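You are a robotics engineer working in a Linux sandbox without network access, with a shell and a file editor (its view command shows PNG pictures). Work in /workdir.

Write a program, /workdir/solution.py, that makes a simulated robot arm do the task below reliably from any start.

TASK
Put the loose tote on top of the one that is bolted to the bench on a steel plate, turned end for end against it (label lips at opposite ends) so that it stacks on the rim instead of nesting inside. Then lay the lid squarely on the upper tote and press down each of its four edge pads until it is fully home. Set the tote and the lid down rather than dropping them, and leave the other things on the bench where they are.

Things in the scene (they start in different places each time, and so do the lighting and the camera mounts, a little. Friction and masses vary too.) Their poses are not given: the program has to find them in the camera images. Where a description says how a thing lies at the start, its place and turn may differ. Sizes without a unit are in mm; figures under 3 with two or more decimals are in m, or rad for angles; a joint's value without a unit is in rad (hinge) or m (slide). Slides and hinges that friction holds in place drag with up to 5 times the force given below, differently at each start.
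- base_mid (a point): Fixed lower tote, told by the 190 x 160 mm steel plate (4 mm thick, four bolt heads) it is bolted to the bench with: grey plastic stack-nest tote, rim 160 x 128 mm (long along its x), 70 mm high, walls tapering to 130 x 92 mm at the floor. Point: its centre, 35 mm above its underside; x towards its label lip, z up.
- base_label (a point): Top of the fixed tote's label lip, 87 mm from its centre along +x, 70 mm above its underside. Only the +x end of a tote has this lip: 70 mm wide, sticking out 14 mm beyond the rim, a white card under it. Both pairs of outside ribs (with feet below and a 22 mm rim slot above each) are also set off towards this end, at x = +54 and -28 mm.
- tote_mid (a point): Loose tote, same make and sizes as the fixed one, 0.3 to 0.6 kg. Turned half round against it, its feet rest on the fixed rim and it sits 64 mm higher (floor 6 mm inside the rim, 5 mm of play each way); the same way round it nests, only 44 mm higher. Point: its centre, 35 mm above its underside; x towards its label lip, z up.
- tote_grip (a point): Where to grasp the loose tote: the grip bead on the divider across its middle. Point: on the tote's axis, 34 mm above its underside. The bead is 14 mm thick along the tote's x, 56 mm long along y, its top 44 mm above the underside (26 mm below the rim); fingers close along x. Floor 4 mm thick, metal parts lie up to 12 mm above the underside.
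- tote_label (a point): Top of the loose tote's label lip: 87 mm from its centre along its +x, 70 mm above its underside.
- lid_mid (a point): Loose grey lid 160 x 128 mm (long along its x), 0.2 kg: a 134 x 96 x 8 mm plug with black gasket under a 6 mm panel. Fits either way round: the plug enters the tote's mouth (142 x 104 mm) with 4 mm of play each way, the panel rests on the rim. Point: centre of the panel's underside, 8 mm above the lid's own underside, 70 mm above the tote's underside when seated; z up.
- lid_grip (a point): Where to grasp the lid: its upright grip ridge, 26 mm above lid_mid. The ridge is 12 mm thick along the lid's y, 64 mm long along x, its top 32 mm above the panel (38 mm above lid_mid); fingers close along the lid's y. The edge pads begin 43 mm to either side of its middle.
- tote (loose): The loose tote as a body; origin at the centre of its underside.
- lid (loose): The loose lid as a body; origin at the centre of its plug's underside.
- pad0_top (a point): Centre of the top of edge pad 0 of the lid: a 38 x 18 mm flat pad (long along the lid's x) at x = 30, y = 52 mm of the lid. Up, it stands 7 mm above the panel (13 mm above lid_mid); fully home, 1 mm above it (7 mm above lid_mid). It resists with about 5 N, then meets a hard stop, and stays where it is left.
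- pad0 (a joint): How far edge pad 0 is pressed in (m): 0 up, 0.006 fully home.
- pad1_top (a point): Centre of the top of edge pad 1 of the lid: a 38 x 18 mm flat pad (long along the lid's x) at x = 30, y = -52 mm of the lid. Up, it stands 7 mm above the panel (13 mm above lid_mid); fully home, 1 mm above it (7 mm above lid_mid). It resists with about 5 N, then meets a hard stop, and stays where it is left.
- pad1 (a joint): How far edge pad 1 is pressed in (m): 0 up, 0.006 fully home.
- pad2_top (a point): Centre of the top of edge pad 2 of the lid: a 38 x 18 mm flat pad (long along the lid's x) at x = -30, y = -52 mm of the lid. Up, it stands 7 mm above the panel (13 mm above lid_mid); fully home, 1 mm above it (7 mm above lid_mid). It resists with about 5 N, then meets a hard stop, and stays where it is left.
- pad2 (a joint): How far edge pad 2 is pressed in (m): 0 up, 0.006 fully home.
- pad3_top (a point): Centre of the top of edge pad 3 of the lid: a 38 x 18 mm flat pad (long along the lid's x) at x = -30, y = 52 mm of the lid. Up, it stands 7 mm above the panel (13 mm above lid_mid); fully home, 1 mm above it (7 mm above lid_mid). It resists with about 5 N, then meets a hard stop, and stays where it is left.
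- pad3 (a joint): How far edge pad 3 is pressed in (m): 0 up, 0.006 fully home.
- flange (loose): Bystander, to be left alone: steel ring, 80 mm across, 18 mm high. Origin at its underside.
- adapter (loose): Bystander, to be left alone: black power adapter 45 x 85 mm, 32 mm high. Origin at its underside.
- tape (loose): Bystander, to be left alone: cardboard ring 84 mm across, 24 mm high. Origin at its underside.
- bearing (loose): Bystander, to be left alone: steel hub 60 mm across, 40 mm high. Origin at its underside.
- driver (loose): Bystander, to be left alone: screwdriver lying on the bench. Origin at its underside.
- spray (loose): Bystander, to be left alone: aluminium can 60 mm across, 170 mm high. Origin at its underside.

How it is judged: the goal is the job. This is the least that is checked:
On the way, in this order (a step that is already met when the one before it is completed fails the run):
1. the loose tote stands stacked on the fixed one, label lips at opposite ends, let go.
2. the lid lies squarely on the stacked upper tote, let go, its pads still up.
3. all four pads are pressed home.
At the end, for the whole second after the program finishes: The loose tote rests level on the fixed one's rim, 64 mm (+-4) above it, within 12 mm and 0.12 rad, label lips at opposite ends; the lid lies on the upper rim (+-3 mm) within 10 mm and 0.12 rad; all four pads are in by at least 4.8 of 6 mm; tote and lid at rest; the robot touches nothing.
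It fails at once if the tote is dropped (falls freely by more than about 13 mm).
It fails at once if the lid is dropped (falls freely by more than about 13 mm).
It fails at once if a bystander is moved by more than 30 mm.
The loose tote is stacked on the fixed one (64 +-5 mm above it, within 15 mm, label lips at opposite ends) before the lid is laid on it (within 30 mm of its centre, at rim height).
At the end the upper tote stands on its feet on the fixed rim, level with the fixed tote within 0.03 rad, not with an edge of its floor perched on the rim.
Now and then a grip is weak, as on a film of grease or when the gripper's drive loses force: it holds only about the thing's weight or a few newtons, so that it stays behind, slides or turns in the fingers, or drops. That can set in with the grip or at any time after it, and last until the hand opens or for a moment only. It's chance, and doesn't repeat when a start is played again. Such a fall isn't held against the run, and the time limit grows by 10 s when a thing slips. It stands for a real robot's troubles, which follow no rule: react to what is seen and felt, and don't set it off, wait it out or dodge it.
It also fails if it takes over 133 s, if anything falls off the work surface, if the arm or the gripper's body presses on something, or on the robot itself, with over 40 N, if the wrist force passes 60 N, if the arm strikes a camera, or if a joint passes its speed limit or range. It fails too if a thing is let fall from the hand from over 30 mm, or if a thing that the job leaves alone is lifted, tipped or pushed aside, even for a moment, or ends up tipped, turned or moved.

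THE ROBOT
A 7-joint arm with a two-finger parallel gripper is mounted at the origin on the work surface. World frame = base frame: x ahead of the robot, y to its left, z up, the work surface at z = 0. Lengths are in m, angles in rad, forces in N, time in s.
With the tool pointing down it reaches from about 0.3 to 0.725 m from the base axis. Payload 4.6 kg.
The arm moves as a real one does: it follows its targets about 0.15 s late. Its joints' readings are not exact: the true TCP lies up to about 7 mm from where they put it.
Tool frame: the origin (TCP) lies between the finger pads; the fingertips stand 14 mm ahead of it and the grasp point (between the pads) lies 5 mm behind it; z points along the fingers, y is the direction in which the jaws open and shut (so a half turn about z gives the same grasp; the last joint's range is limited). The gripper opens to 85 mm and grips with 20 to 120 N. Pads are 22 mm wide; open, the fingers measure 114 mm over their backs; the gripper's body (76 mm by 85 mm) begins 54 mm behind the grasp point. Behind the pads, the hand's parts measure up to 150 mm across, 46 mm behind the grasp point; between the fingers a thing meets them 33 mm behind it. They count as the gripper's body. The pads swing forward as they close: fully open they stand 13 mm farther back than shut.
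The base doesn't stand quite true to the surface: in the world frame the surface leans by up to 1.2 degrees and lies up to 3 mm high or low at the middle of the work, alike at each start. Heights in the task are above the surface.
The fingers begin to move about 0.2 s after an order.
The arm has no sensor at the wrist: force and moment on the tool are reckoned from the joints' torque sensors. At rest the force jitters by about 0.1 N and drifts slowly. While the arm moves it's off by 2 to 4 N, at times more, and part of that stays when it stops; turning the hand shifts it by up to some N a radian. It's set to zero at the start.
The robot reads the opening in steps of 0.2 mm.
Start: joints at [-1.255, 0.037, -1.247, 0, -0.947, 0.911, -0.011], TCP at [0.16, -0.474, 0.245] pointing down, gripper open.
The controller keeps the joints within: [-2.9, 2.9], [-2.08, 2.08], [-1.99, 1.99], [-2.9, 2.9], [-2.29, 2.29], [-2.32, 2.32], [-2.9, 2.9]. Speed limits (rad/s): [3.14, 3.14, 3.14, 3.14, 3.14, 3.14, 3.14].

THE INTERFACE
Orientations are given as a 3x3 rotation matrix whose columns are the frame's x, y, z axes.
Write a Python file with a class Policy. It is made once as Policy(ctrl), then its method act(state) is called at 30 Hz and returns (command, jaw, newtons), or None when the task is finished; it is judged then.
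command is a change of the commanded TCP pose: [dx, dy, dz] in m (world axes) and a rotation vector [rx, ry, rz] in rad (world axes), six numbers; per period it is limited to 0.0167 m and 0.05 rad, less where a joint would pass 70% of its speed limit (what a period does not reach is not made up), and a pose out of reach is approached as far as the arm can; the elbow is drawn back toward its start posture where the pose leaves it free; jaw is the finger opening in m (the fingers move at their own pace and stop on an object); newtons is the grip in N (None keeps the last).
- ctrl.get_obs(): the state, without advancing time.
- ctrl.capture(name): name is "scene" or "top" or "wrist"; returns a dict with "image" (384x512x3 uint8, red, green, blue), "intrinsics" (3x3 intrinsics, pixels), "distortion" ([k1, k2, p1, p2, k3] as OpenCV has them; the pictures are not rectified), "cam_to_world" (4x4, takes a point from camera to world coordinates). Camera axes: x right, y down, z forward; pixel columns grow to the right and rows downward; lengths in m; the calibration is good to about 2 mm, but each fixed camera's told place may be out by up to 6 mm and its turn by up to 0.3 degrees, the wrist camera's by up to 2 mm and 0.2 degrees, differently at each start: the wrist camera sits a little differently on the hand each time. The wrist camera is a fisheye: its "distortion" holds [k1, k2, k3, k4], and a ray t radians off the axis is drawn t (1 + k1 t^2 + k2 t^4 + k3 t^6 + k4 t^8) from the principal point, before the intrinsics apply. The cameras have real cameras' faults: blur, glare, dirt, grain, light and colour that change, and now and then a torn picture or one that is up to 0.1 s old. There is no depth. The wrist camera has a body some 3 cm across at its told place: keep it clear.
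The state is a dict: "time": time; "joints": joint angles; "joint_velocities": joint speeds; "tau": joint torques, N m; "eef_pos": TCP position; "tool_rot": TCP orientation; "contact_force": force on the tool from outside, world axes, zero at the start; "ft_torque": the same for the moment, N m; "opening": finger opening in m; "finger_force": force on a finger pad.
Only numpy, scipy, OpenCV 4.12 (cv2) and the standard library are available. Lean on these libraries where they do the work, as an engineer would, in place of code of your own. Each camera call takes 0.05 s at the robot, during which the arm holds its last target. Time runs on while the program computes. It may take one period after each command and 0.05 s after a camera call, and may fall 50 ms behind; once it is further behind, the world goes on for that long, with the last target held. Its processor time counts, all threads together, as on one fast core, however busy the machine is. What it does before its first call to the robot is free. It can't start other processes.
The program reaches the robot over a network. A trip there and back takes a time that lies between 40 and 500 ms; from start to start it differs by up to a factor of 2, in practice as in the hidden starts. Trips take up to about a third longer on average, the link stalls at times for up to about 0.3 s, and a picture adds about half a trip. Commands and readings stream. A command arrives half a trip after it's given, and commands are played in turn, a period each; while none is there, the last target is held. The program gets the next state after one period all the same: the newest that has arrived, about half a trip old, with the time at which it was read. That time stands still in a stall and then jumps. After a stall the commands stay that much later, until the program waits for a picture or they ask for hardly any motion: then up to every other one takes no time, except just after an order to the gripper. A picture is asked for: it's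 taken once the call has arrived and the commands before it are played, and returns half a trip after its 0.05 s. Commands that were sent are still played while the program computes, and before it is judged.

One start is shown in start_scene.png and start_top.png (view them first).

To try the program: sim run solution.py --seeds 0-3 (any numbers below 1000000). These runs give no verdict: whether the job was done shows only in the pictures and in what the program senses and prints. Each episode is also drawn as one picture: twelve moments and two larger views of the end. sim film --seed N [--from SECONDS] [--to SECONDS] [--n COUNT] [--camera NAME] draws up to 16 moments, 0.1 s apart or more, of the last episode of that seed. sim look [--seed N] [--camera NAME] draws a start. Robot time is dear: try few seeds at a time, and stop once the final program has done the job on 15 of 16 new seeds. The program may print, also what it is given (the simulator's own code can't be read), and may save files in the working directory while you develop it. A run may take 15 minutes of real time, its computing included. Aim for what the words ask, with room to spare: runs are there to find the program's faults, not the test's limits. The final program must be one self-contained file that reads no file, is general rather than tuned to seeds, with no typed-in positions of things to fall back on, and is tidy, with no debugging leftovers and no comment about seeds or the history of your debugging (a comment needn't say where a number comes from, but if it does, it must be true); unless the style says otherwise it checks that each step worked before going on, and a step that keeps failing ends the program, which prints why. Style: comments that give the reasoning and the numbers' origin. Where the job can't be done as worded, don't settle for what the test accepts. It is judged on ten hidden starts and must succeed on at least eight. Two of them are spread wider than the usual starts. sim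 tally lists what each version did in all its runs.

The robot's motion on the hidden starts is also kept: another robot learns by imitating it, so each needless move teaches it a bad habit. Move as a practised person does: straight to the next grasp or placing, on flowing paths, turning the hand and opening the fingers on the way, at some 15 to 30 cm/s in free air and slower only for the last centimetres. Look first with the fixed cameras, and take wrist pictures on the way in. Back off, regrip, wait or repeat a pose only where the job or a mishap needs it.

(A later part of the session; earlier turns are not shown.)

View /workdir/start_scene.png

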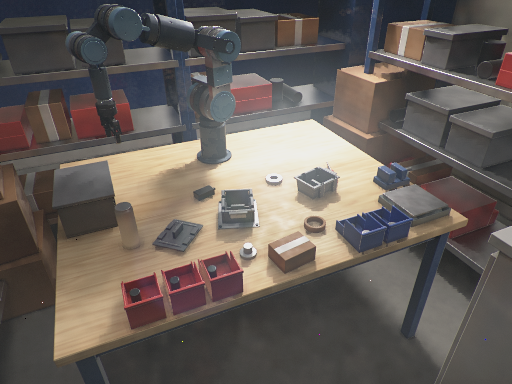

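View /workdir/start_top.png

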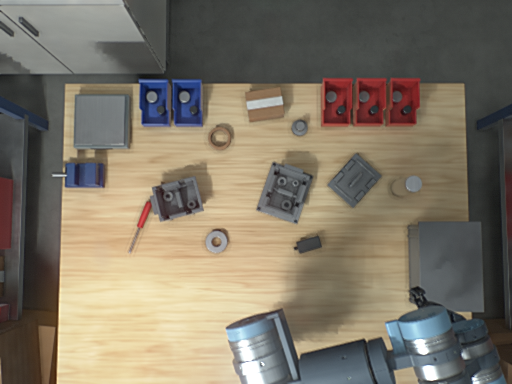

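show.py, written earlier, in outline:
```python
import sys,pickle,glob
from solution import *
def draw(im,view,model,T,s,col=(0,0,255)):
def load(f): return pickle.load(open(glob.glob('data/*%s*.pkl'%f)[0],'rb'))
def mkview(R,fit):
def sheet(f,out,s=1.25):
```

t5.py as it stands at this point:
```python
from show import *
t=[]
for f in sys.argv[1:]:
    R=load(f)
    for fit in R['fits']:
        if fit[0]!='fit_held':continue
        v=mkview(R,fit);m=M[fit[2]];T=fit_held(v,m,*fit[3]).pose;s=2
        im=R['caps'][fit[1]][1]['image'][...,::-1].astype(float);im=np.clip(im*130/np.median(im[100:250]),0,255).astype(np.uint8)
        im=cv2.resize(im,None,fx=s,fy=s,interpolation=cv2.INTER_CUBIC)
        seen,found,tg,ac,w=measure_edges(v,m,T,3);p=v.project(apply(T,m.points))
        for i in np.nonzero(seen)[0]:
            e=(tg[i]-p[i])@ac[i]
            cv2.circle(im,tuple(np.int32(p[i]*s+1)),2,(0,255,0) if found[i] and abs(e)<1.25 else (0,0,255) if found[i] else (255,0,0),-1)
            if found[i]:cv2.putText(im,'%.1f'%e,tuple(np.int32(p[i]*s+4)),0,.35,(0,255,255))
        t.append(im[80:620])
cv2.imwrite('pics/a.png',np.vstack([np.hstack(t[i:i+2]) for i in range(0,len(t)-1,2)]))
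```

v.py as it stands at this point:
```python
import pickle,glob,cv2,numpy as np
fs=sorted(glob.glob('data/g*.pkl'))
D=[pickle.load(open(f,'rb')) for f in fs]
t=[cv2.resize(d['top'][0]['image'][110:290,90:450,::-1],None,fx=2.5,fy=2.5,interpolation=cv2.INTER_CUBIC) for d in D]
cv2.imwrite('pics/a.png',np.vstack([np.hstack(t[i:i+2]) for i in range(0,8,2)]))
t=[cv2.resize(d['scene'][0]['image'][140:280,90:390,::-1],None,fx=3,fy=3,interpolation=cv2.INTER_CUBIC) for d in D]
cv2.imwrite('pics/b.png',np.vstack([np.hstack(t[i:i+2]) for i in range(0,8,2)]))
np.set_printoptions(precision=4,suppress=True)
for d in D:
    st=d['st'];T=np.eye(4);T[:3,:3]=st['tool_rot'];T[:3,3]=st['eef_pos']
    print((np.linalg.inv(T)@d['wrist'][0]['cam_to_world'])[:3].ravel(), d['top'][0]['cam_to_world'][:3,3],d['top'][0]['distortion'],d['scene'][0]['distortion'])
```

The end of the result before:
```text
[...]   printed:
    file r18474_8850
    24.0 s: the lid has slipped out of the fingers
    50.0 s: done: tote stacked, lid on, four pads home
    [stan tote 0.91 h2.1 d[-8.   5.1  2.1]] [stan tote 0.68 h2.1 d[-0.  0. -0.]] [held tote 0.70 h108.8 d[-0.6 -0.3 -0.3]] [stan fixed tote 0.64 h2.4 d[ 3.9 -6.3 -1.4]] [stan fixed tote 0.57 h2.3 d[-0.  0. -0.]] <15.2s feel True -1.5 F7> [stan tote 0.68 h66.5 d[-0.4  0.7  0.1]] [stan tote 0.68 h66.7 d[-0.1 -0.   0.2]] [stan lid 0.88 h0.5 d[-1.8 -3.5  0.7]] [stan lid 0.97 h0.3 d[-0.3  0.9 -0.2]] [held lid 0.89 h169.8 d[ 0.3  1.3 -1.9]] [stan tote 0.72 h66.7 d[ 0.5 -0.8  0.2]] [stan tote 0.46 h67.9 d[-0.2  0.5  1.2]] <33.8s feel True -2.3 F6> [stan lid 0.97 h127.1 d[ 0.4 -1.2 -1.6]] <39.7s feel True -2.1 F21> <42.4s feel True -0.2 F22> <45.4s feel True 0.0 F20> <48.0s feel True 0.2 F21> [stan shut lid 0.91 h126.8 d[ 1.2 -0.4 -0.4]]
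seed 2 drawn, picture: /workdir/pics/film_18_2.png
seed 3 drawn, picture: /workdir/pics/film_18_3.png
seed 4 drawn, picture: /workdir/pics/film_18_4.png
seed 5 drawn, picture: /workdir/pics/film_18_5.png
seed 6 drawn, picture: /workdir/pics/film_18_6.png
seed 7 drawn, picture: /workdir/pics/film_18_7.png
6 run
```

```bash
cd /workdir; cat > t5.py <<'E'
from show import *
def tile(R,fit,T=None,s=1.5):
        v=mkview(R,fit);m=M[fit[2]];T=fit[4][0] if T is None else T
        im=R['caps'][fit[1]][1]['image'][...,::-1].astype(float);im=np.clip(im*130/np.median(im[50:250]),0,255).astype(np.uint8)
        im=cv2.resize(im,None,fx=s,fy=s,interpolation=cv2.INTER_CUBIC)
        seen,found,tg,ac,w=measure_edges(v,m,T,2);p=v.project(apply(T,m.points))
        for i in np.nonzero(seen)[0]:
            e=(tg[i]-p[i])@ac[i]
            cv2.circle(im,tuple(np.int32(p[i]*s+.75)),2,(0,255,0) if found[i] and abs(e)<1.25 else (0,0,255) if found[i] else (255,0,0),-1)
        cv2.putText(im,'%s %.2f'%(m.name,fit[4][1]),(90,20),0,.6,(255,0,255),2)
        return im[:int(330*s),int(50*s):int(460*s)]
def grid(t,out,n=3):
    while len(t)%n:t.append(t[0]*0)
    cv2.imwrite(out,np.vstack([np.hstack(t[i:i+n]) for i in range(0,len(t),n)]))
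if __name__=='__main__':
  t=[]
  for f in sys.argv[1:]:
    R=load(f);last=None
    for fit in R['fits']:
        if (fit[1],fit[0])!=last and fit[4][1]<0.75:t.append(tile(R,fit))
        last=(fit[1],fit[0])
  grid(t[:12],'pics/a.png')
E
python3 t5.py 7383 7382 7385 7384 8837 8850; python3 -c "
from show import *
plot('7384','pics/b.png',4,18);plot('8850','pics/c.png',19,36)"; sim film --seed 7 --from 21.5 --to 29 --n 12
```

View /workdir/pics/a.png

View /workdir/pics/b.png

View /workdir/pics/c.png

```text
picture: /workdir/pics/part_0_7.png
```

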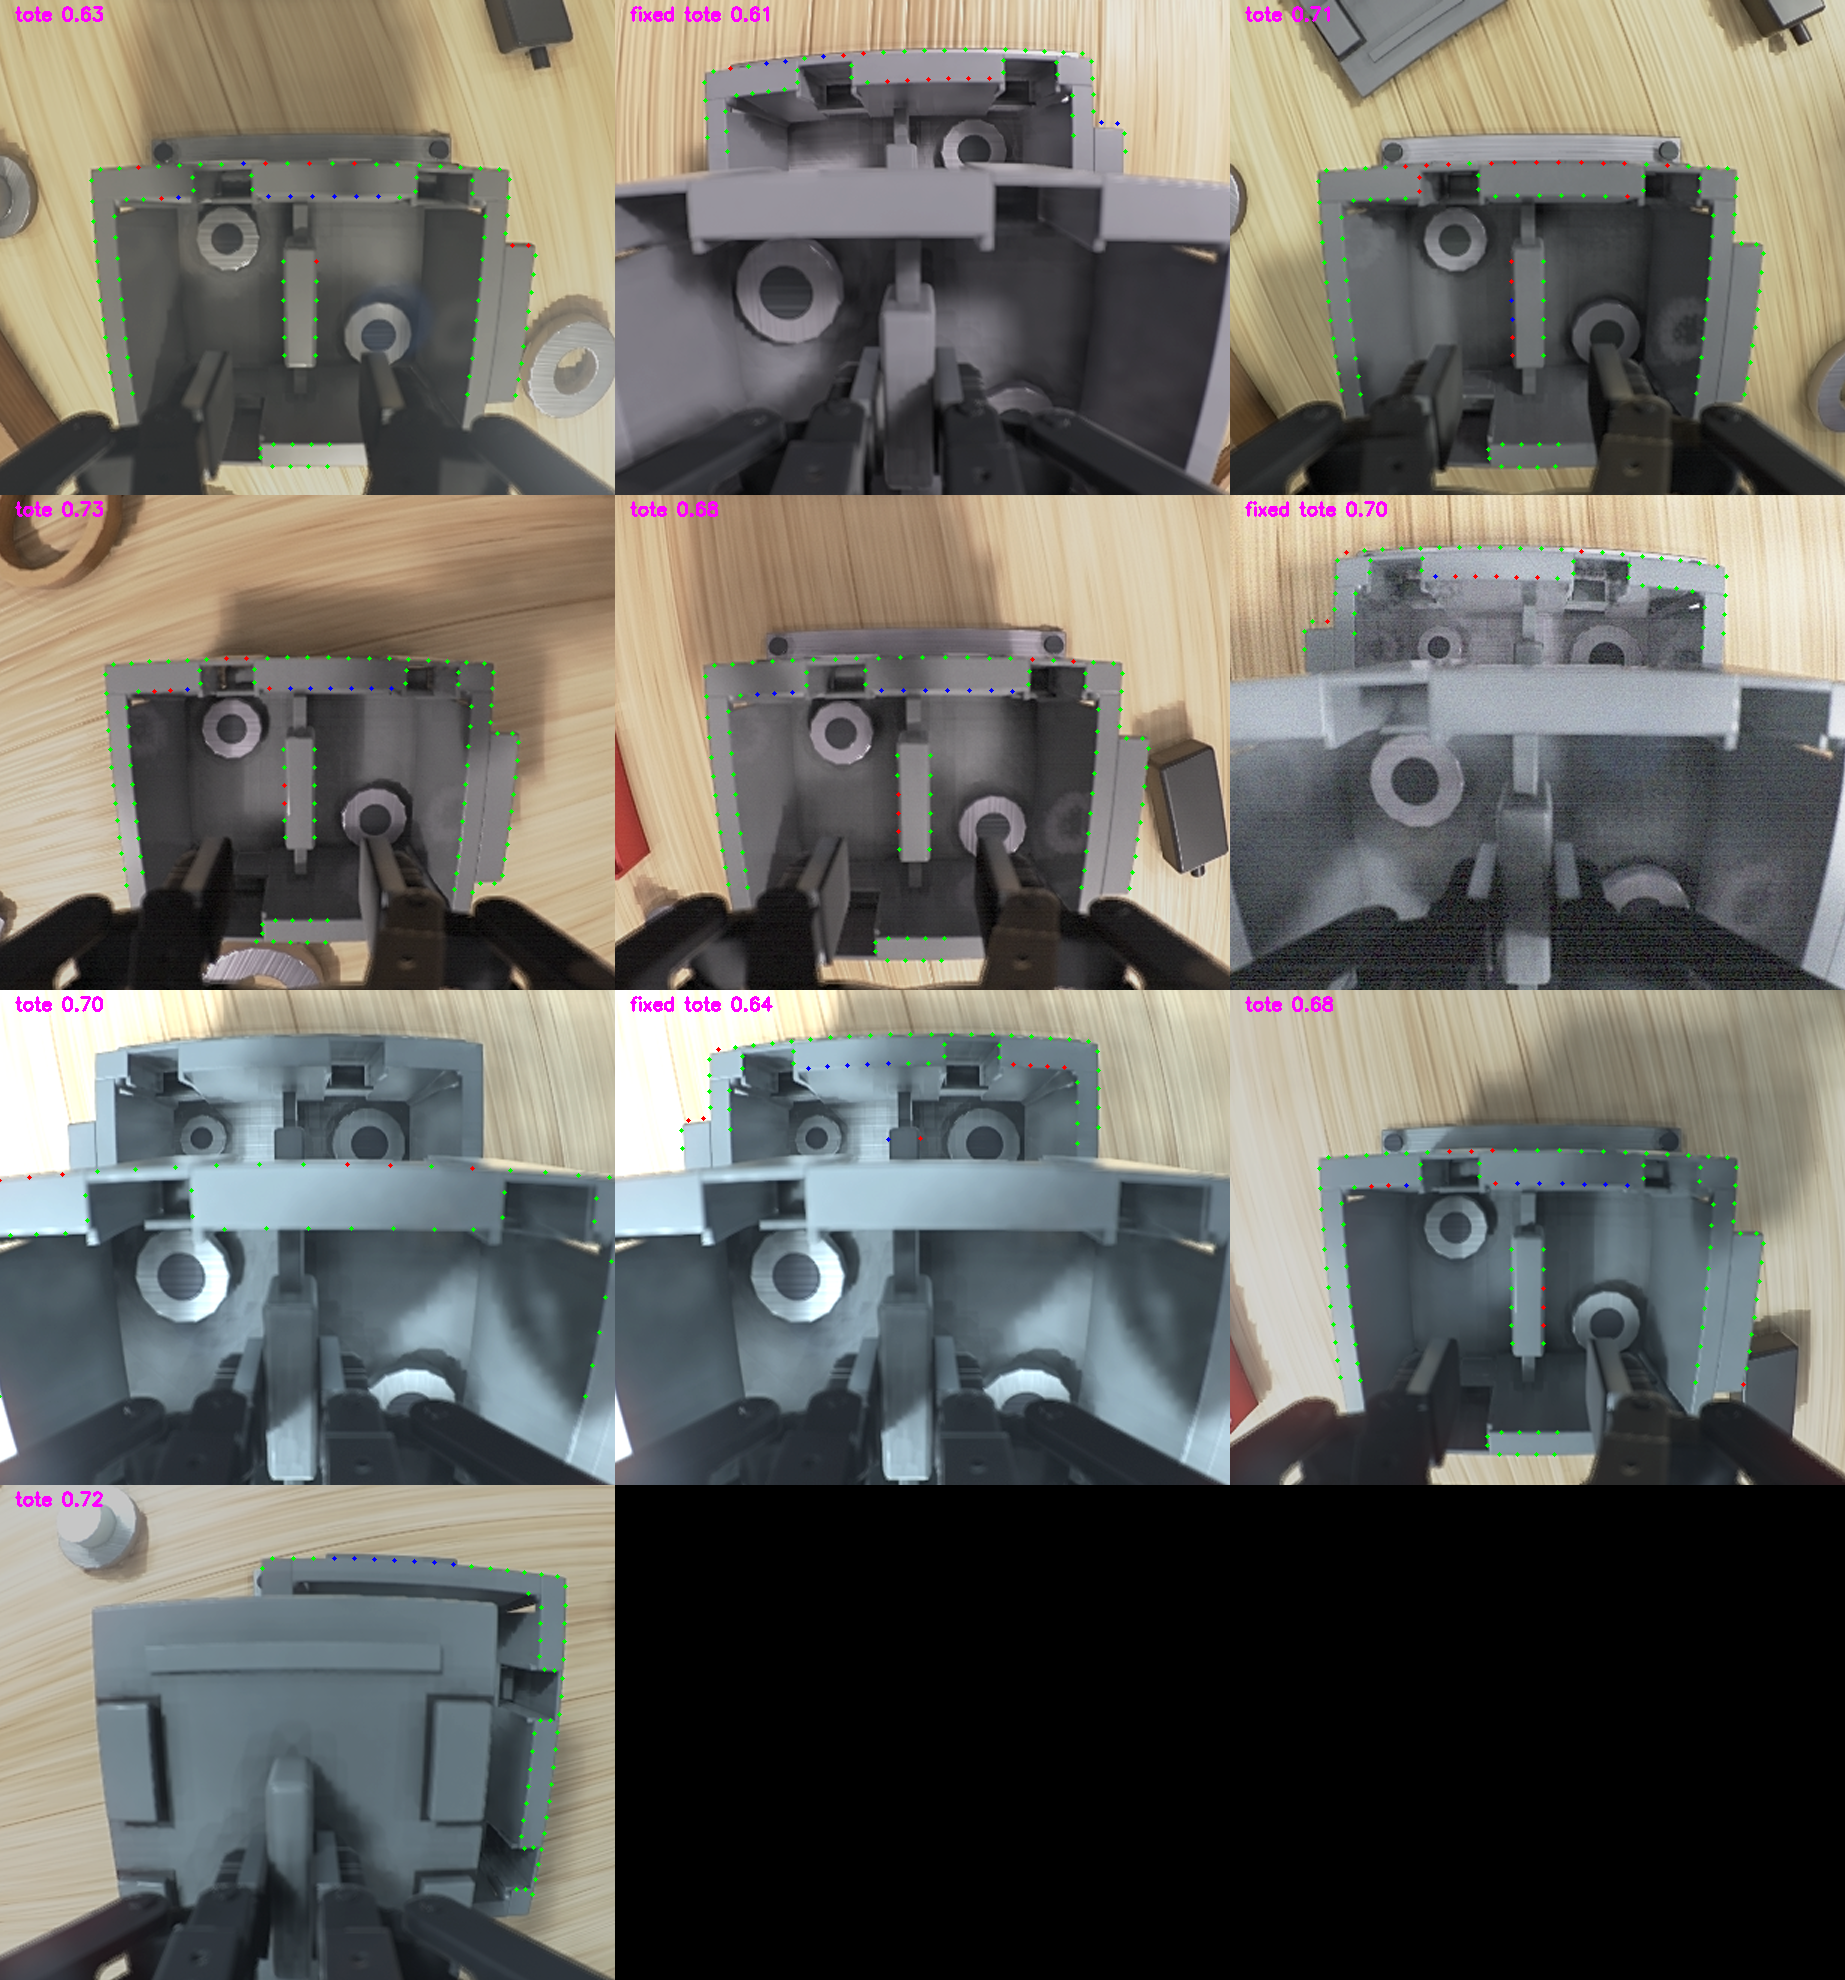

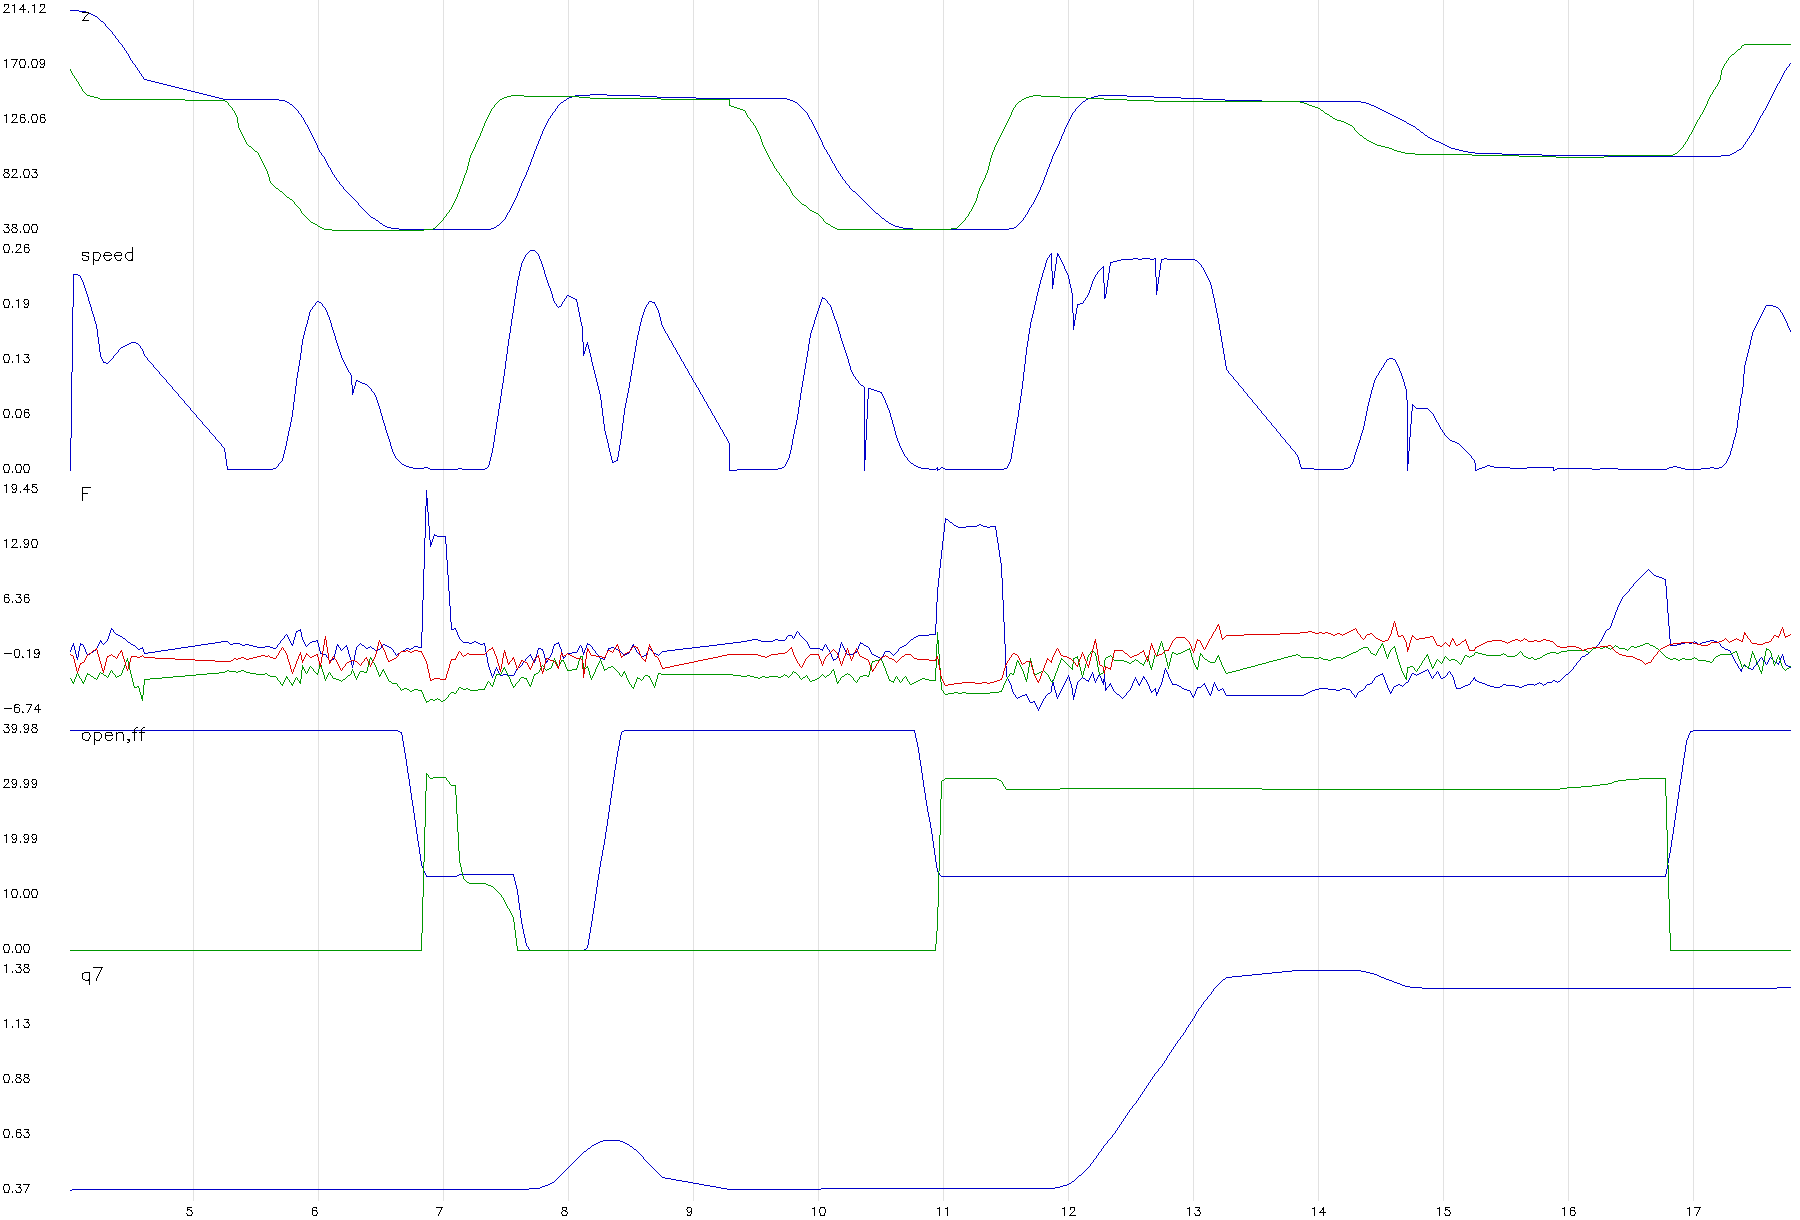

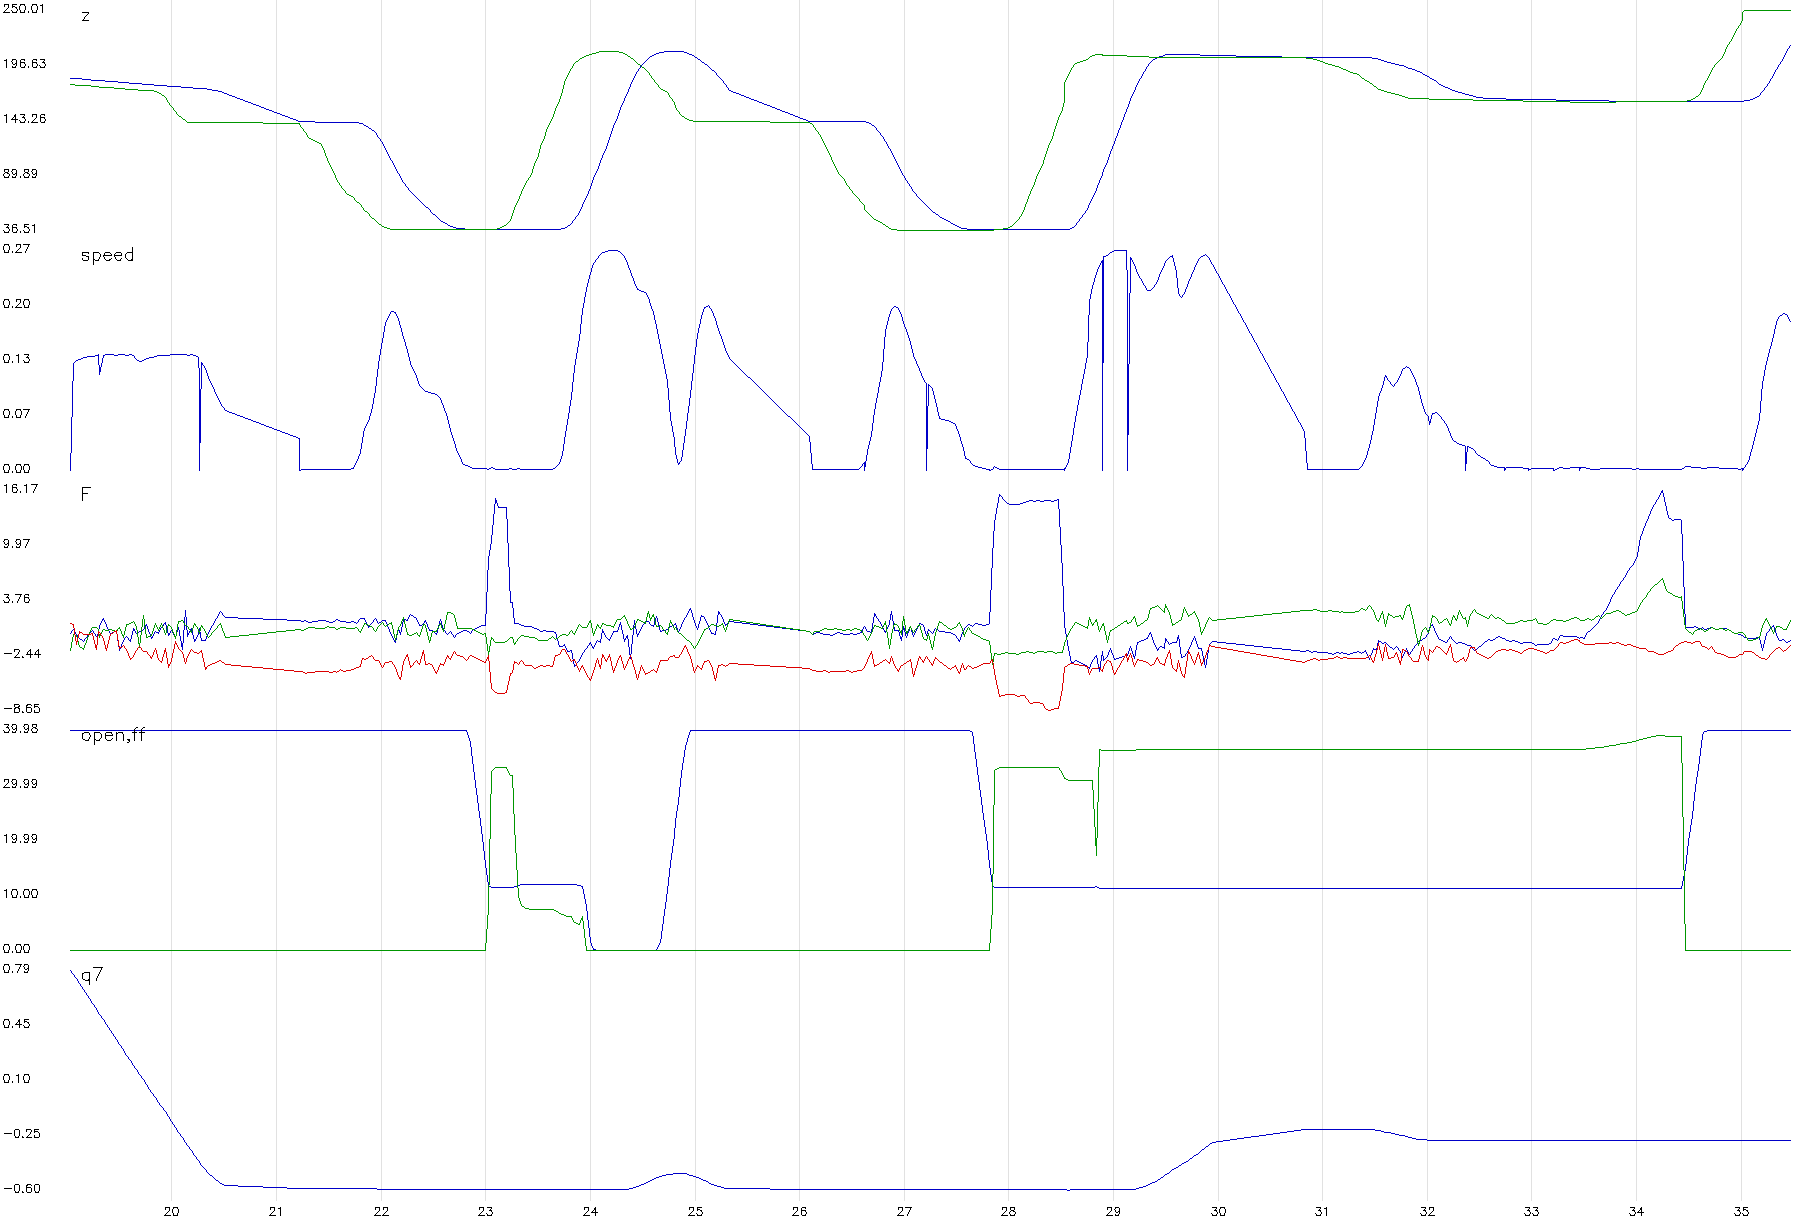

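```bash
cd /workdir; mkdir -p looks; for s in $(seq 100 139); do f=$(sim look --seed $s --camera top | awk '{print $2}'); mv $f looks/t$s.png; done
cat > t6.py <<'E'
from show import *
t=[cv2.imread(f)[100:290,60:450] for f in sorted(glob.glob('looks/t*.png'))]
cv2.imwrite('pics/a.png',np.vstack([np.hstack(t[i:i+5]) for i in range(0,40,5)]))
A=[];b=[]
for k,f in enumerate(sorted(glob.glob('data/r*.pkl'))):
    R=pickle.load(open(f,'rb'));done=set()
    for fit in R['fits']:
        T=fit[4][0]
        if fit[0]=='fit_standing' and height_of(T)<.02 and fit[2] not in done:
            done.add(fit[2]);A.append([1,T[0,3]-.5,T[1,3],fit[2]=='lid',fit[2]=='fixed tote']);b.append(T[2,3])
A=np.array(A,float);x=np.linalg.lstsq(A,b,rcond=None)[0];print(x*1000,np.std(A@x-b)*1000)
E
python3 t6.py
```

View /workdir/pics/a.png

```text
[ 4.403  0.091 18.358 -1.824 -0.078] 0.8941774378639914
```

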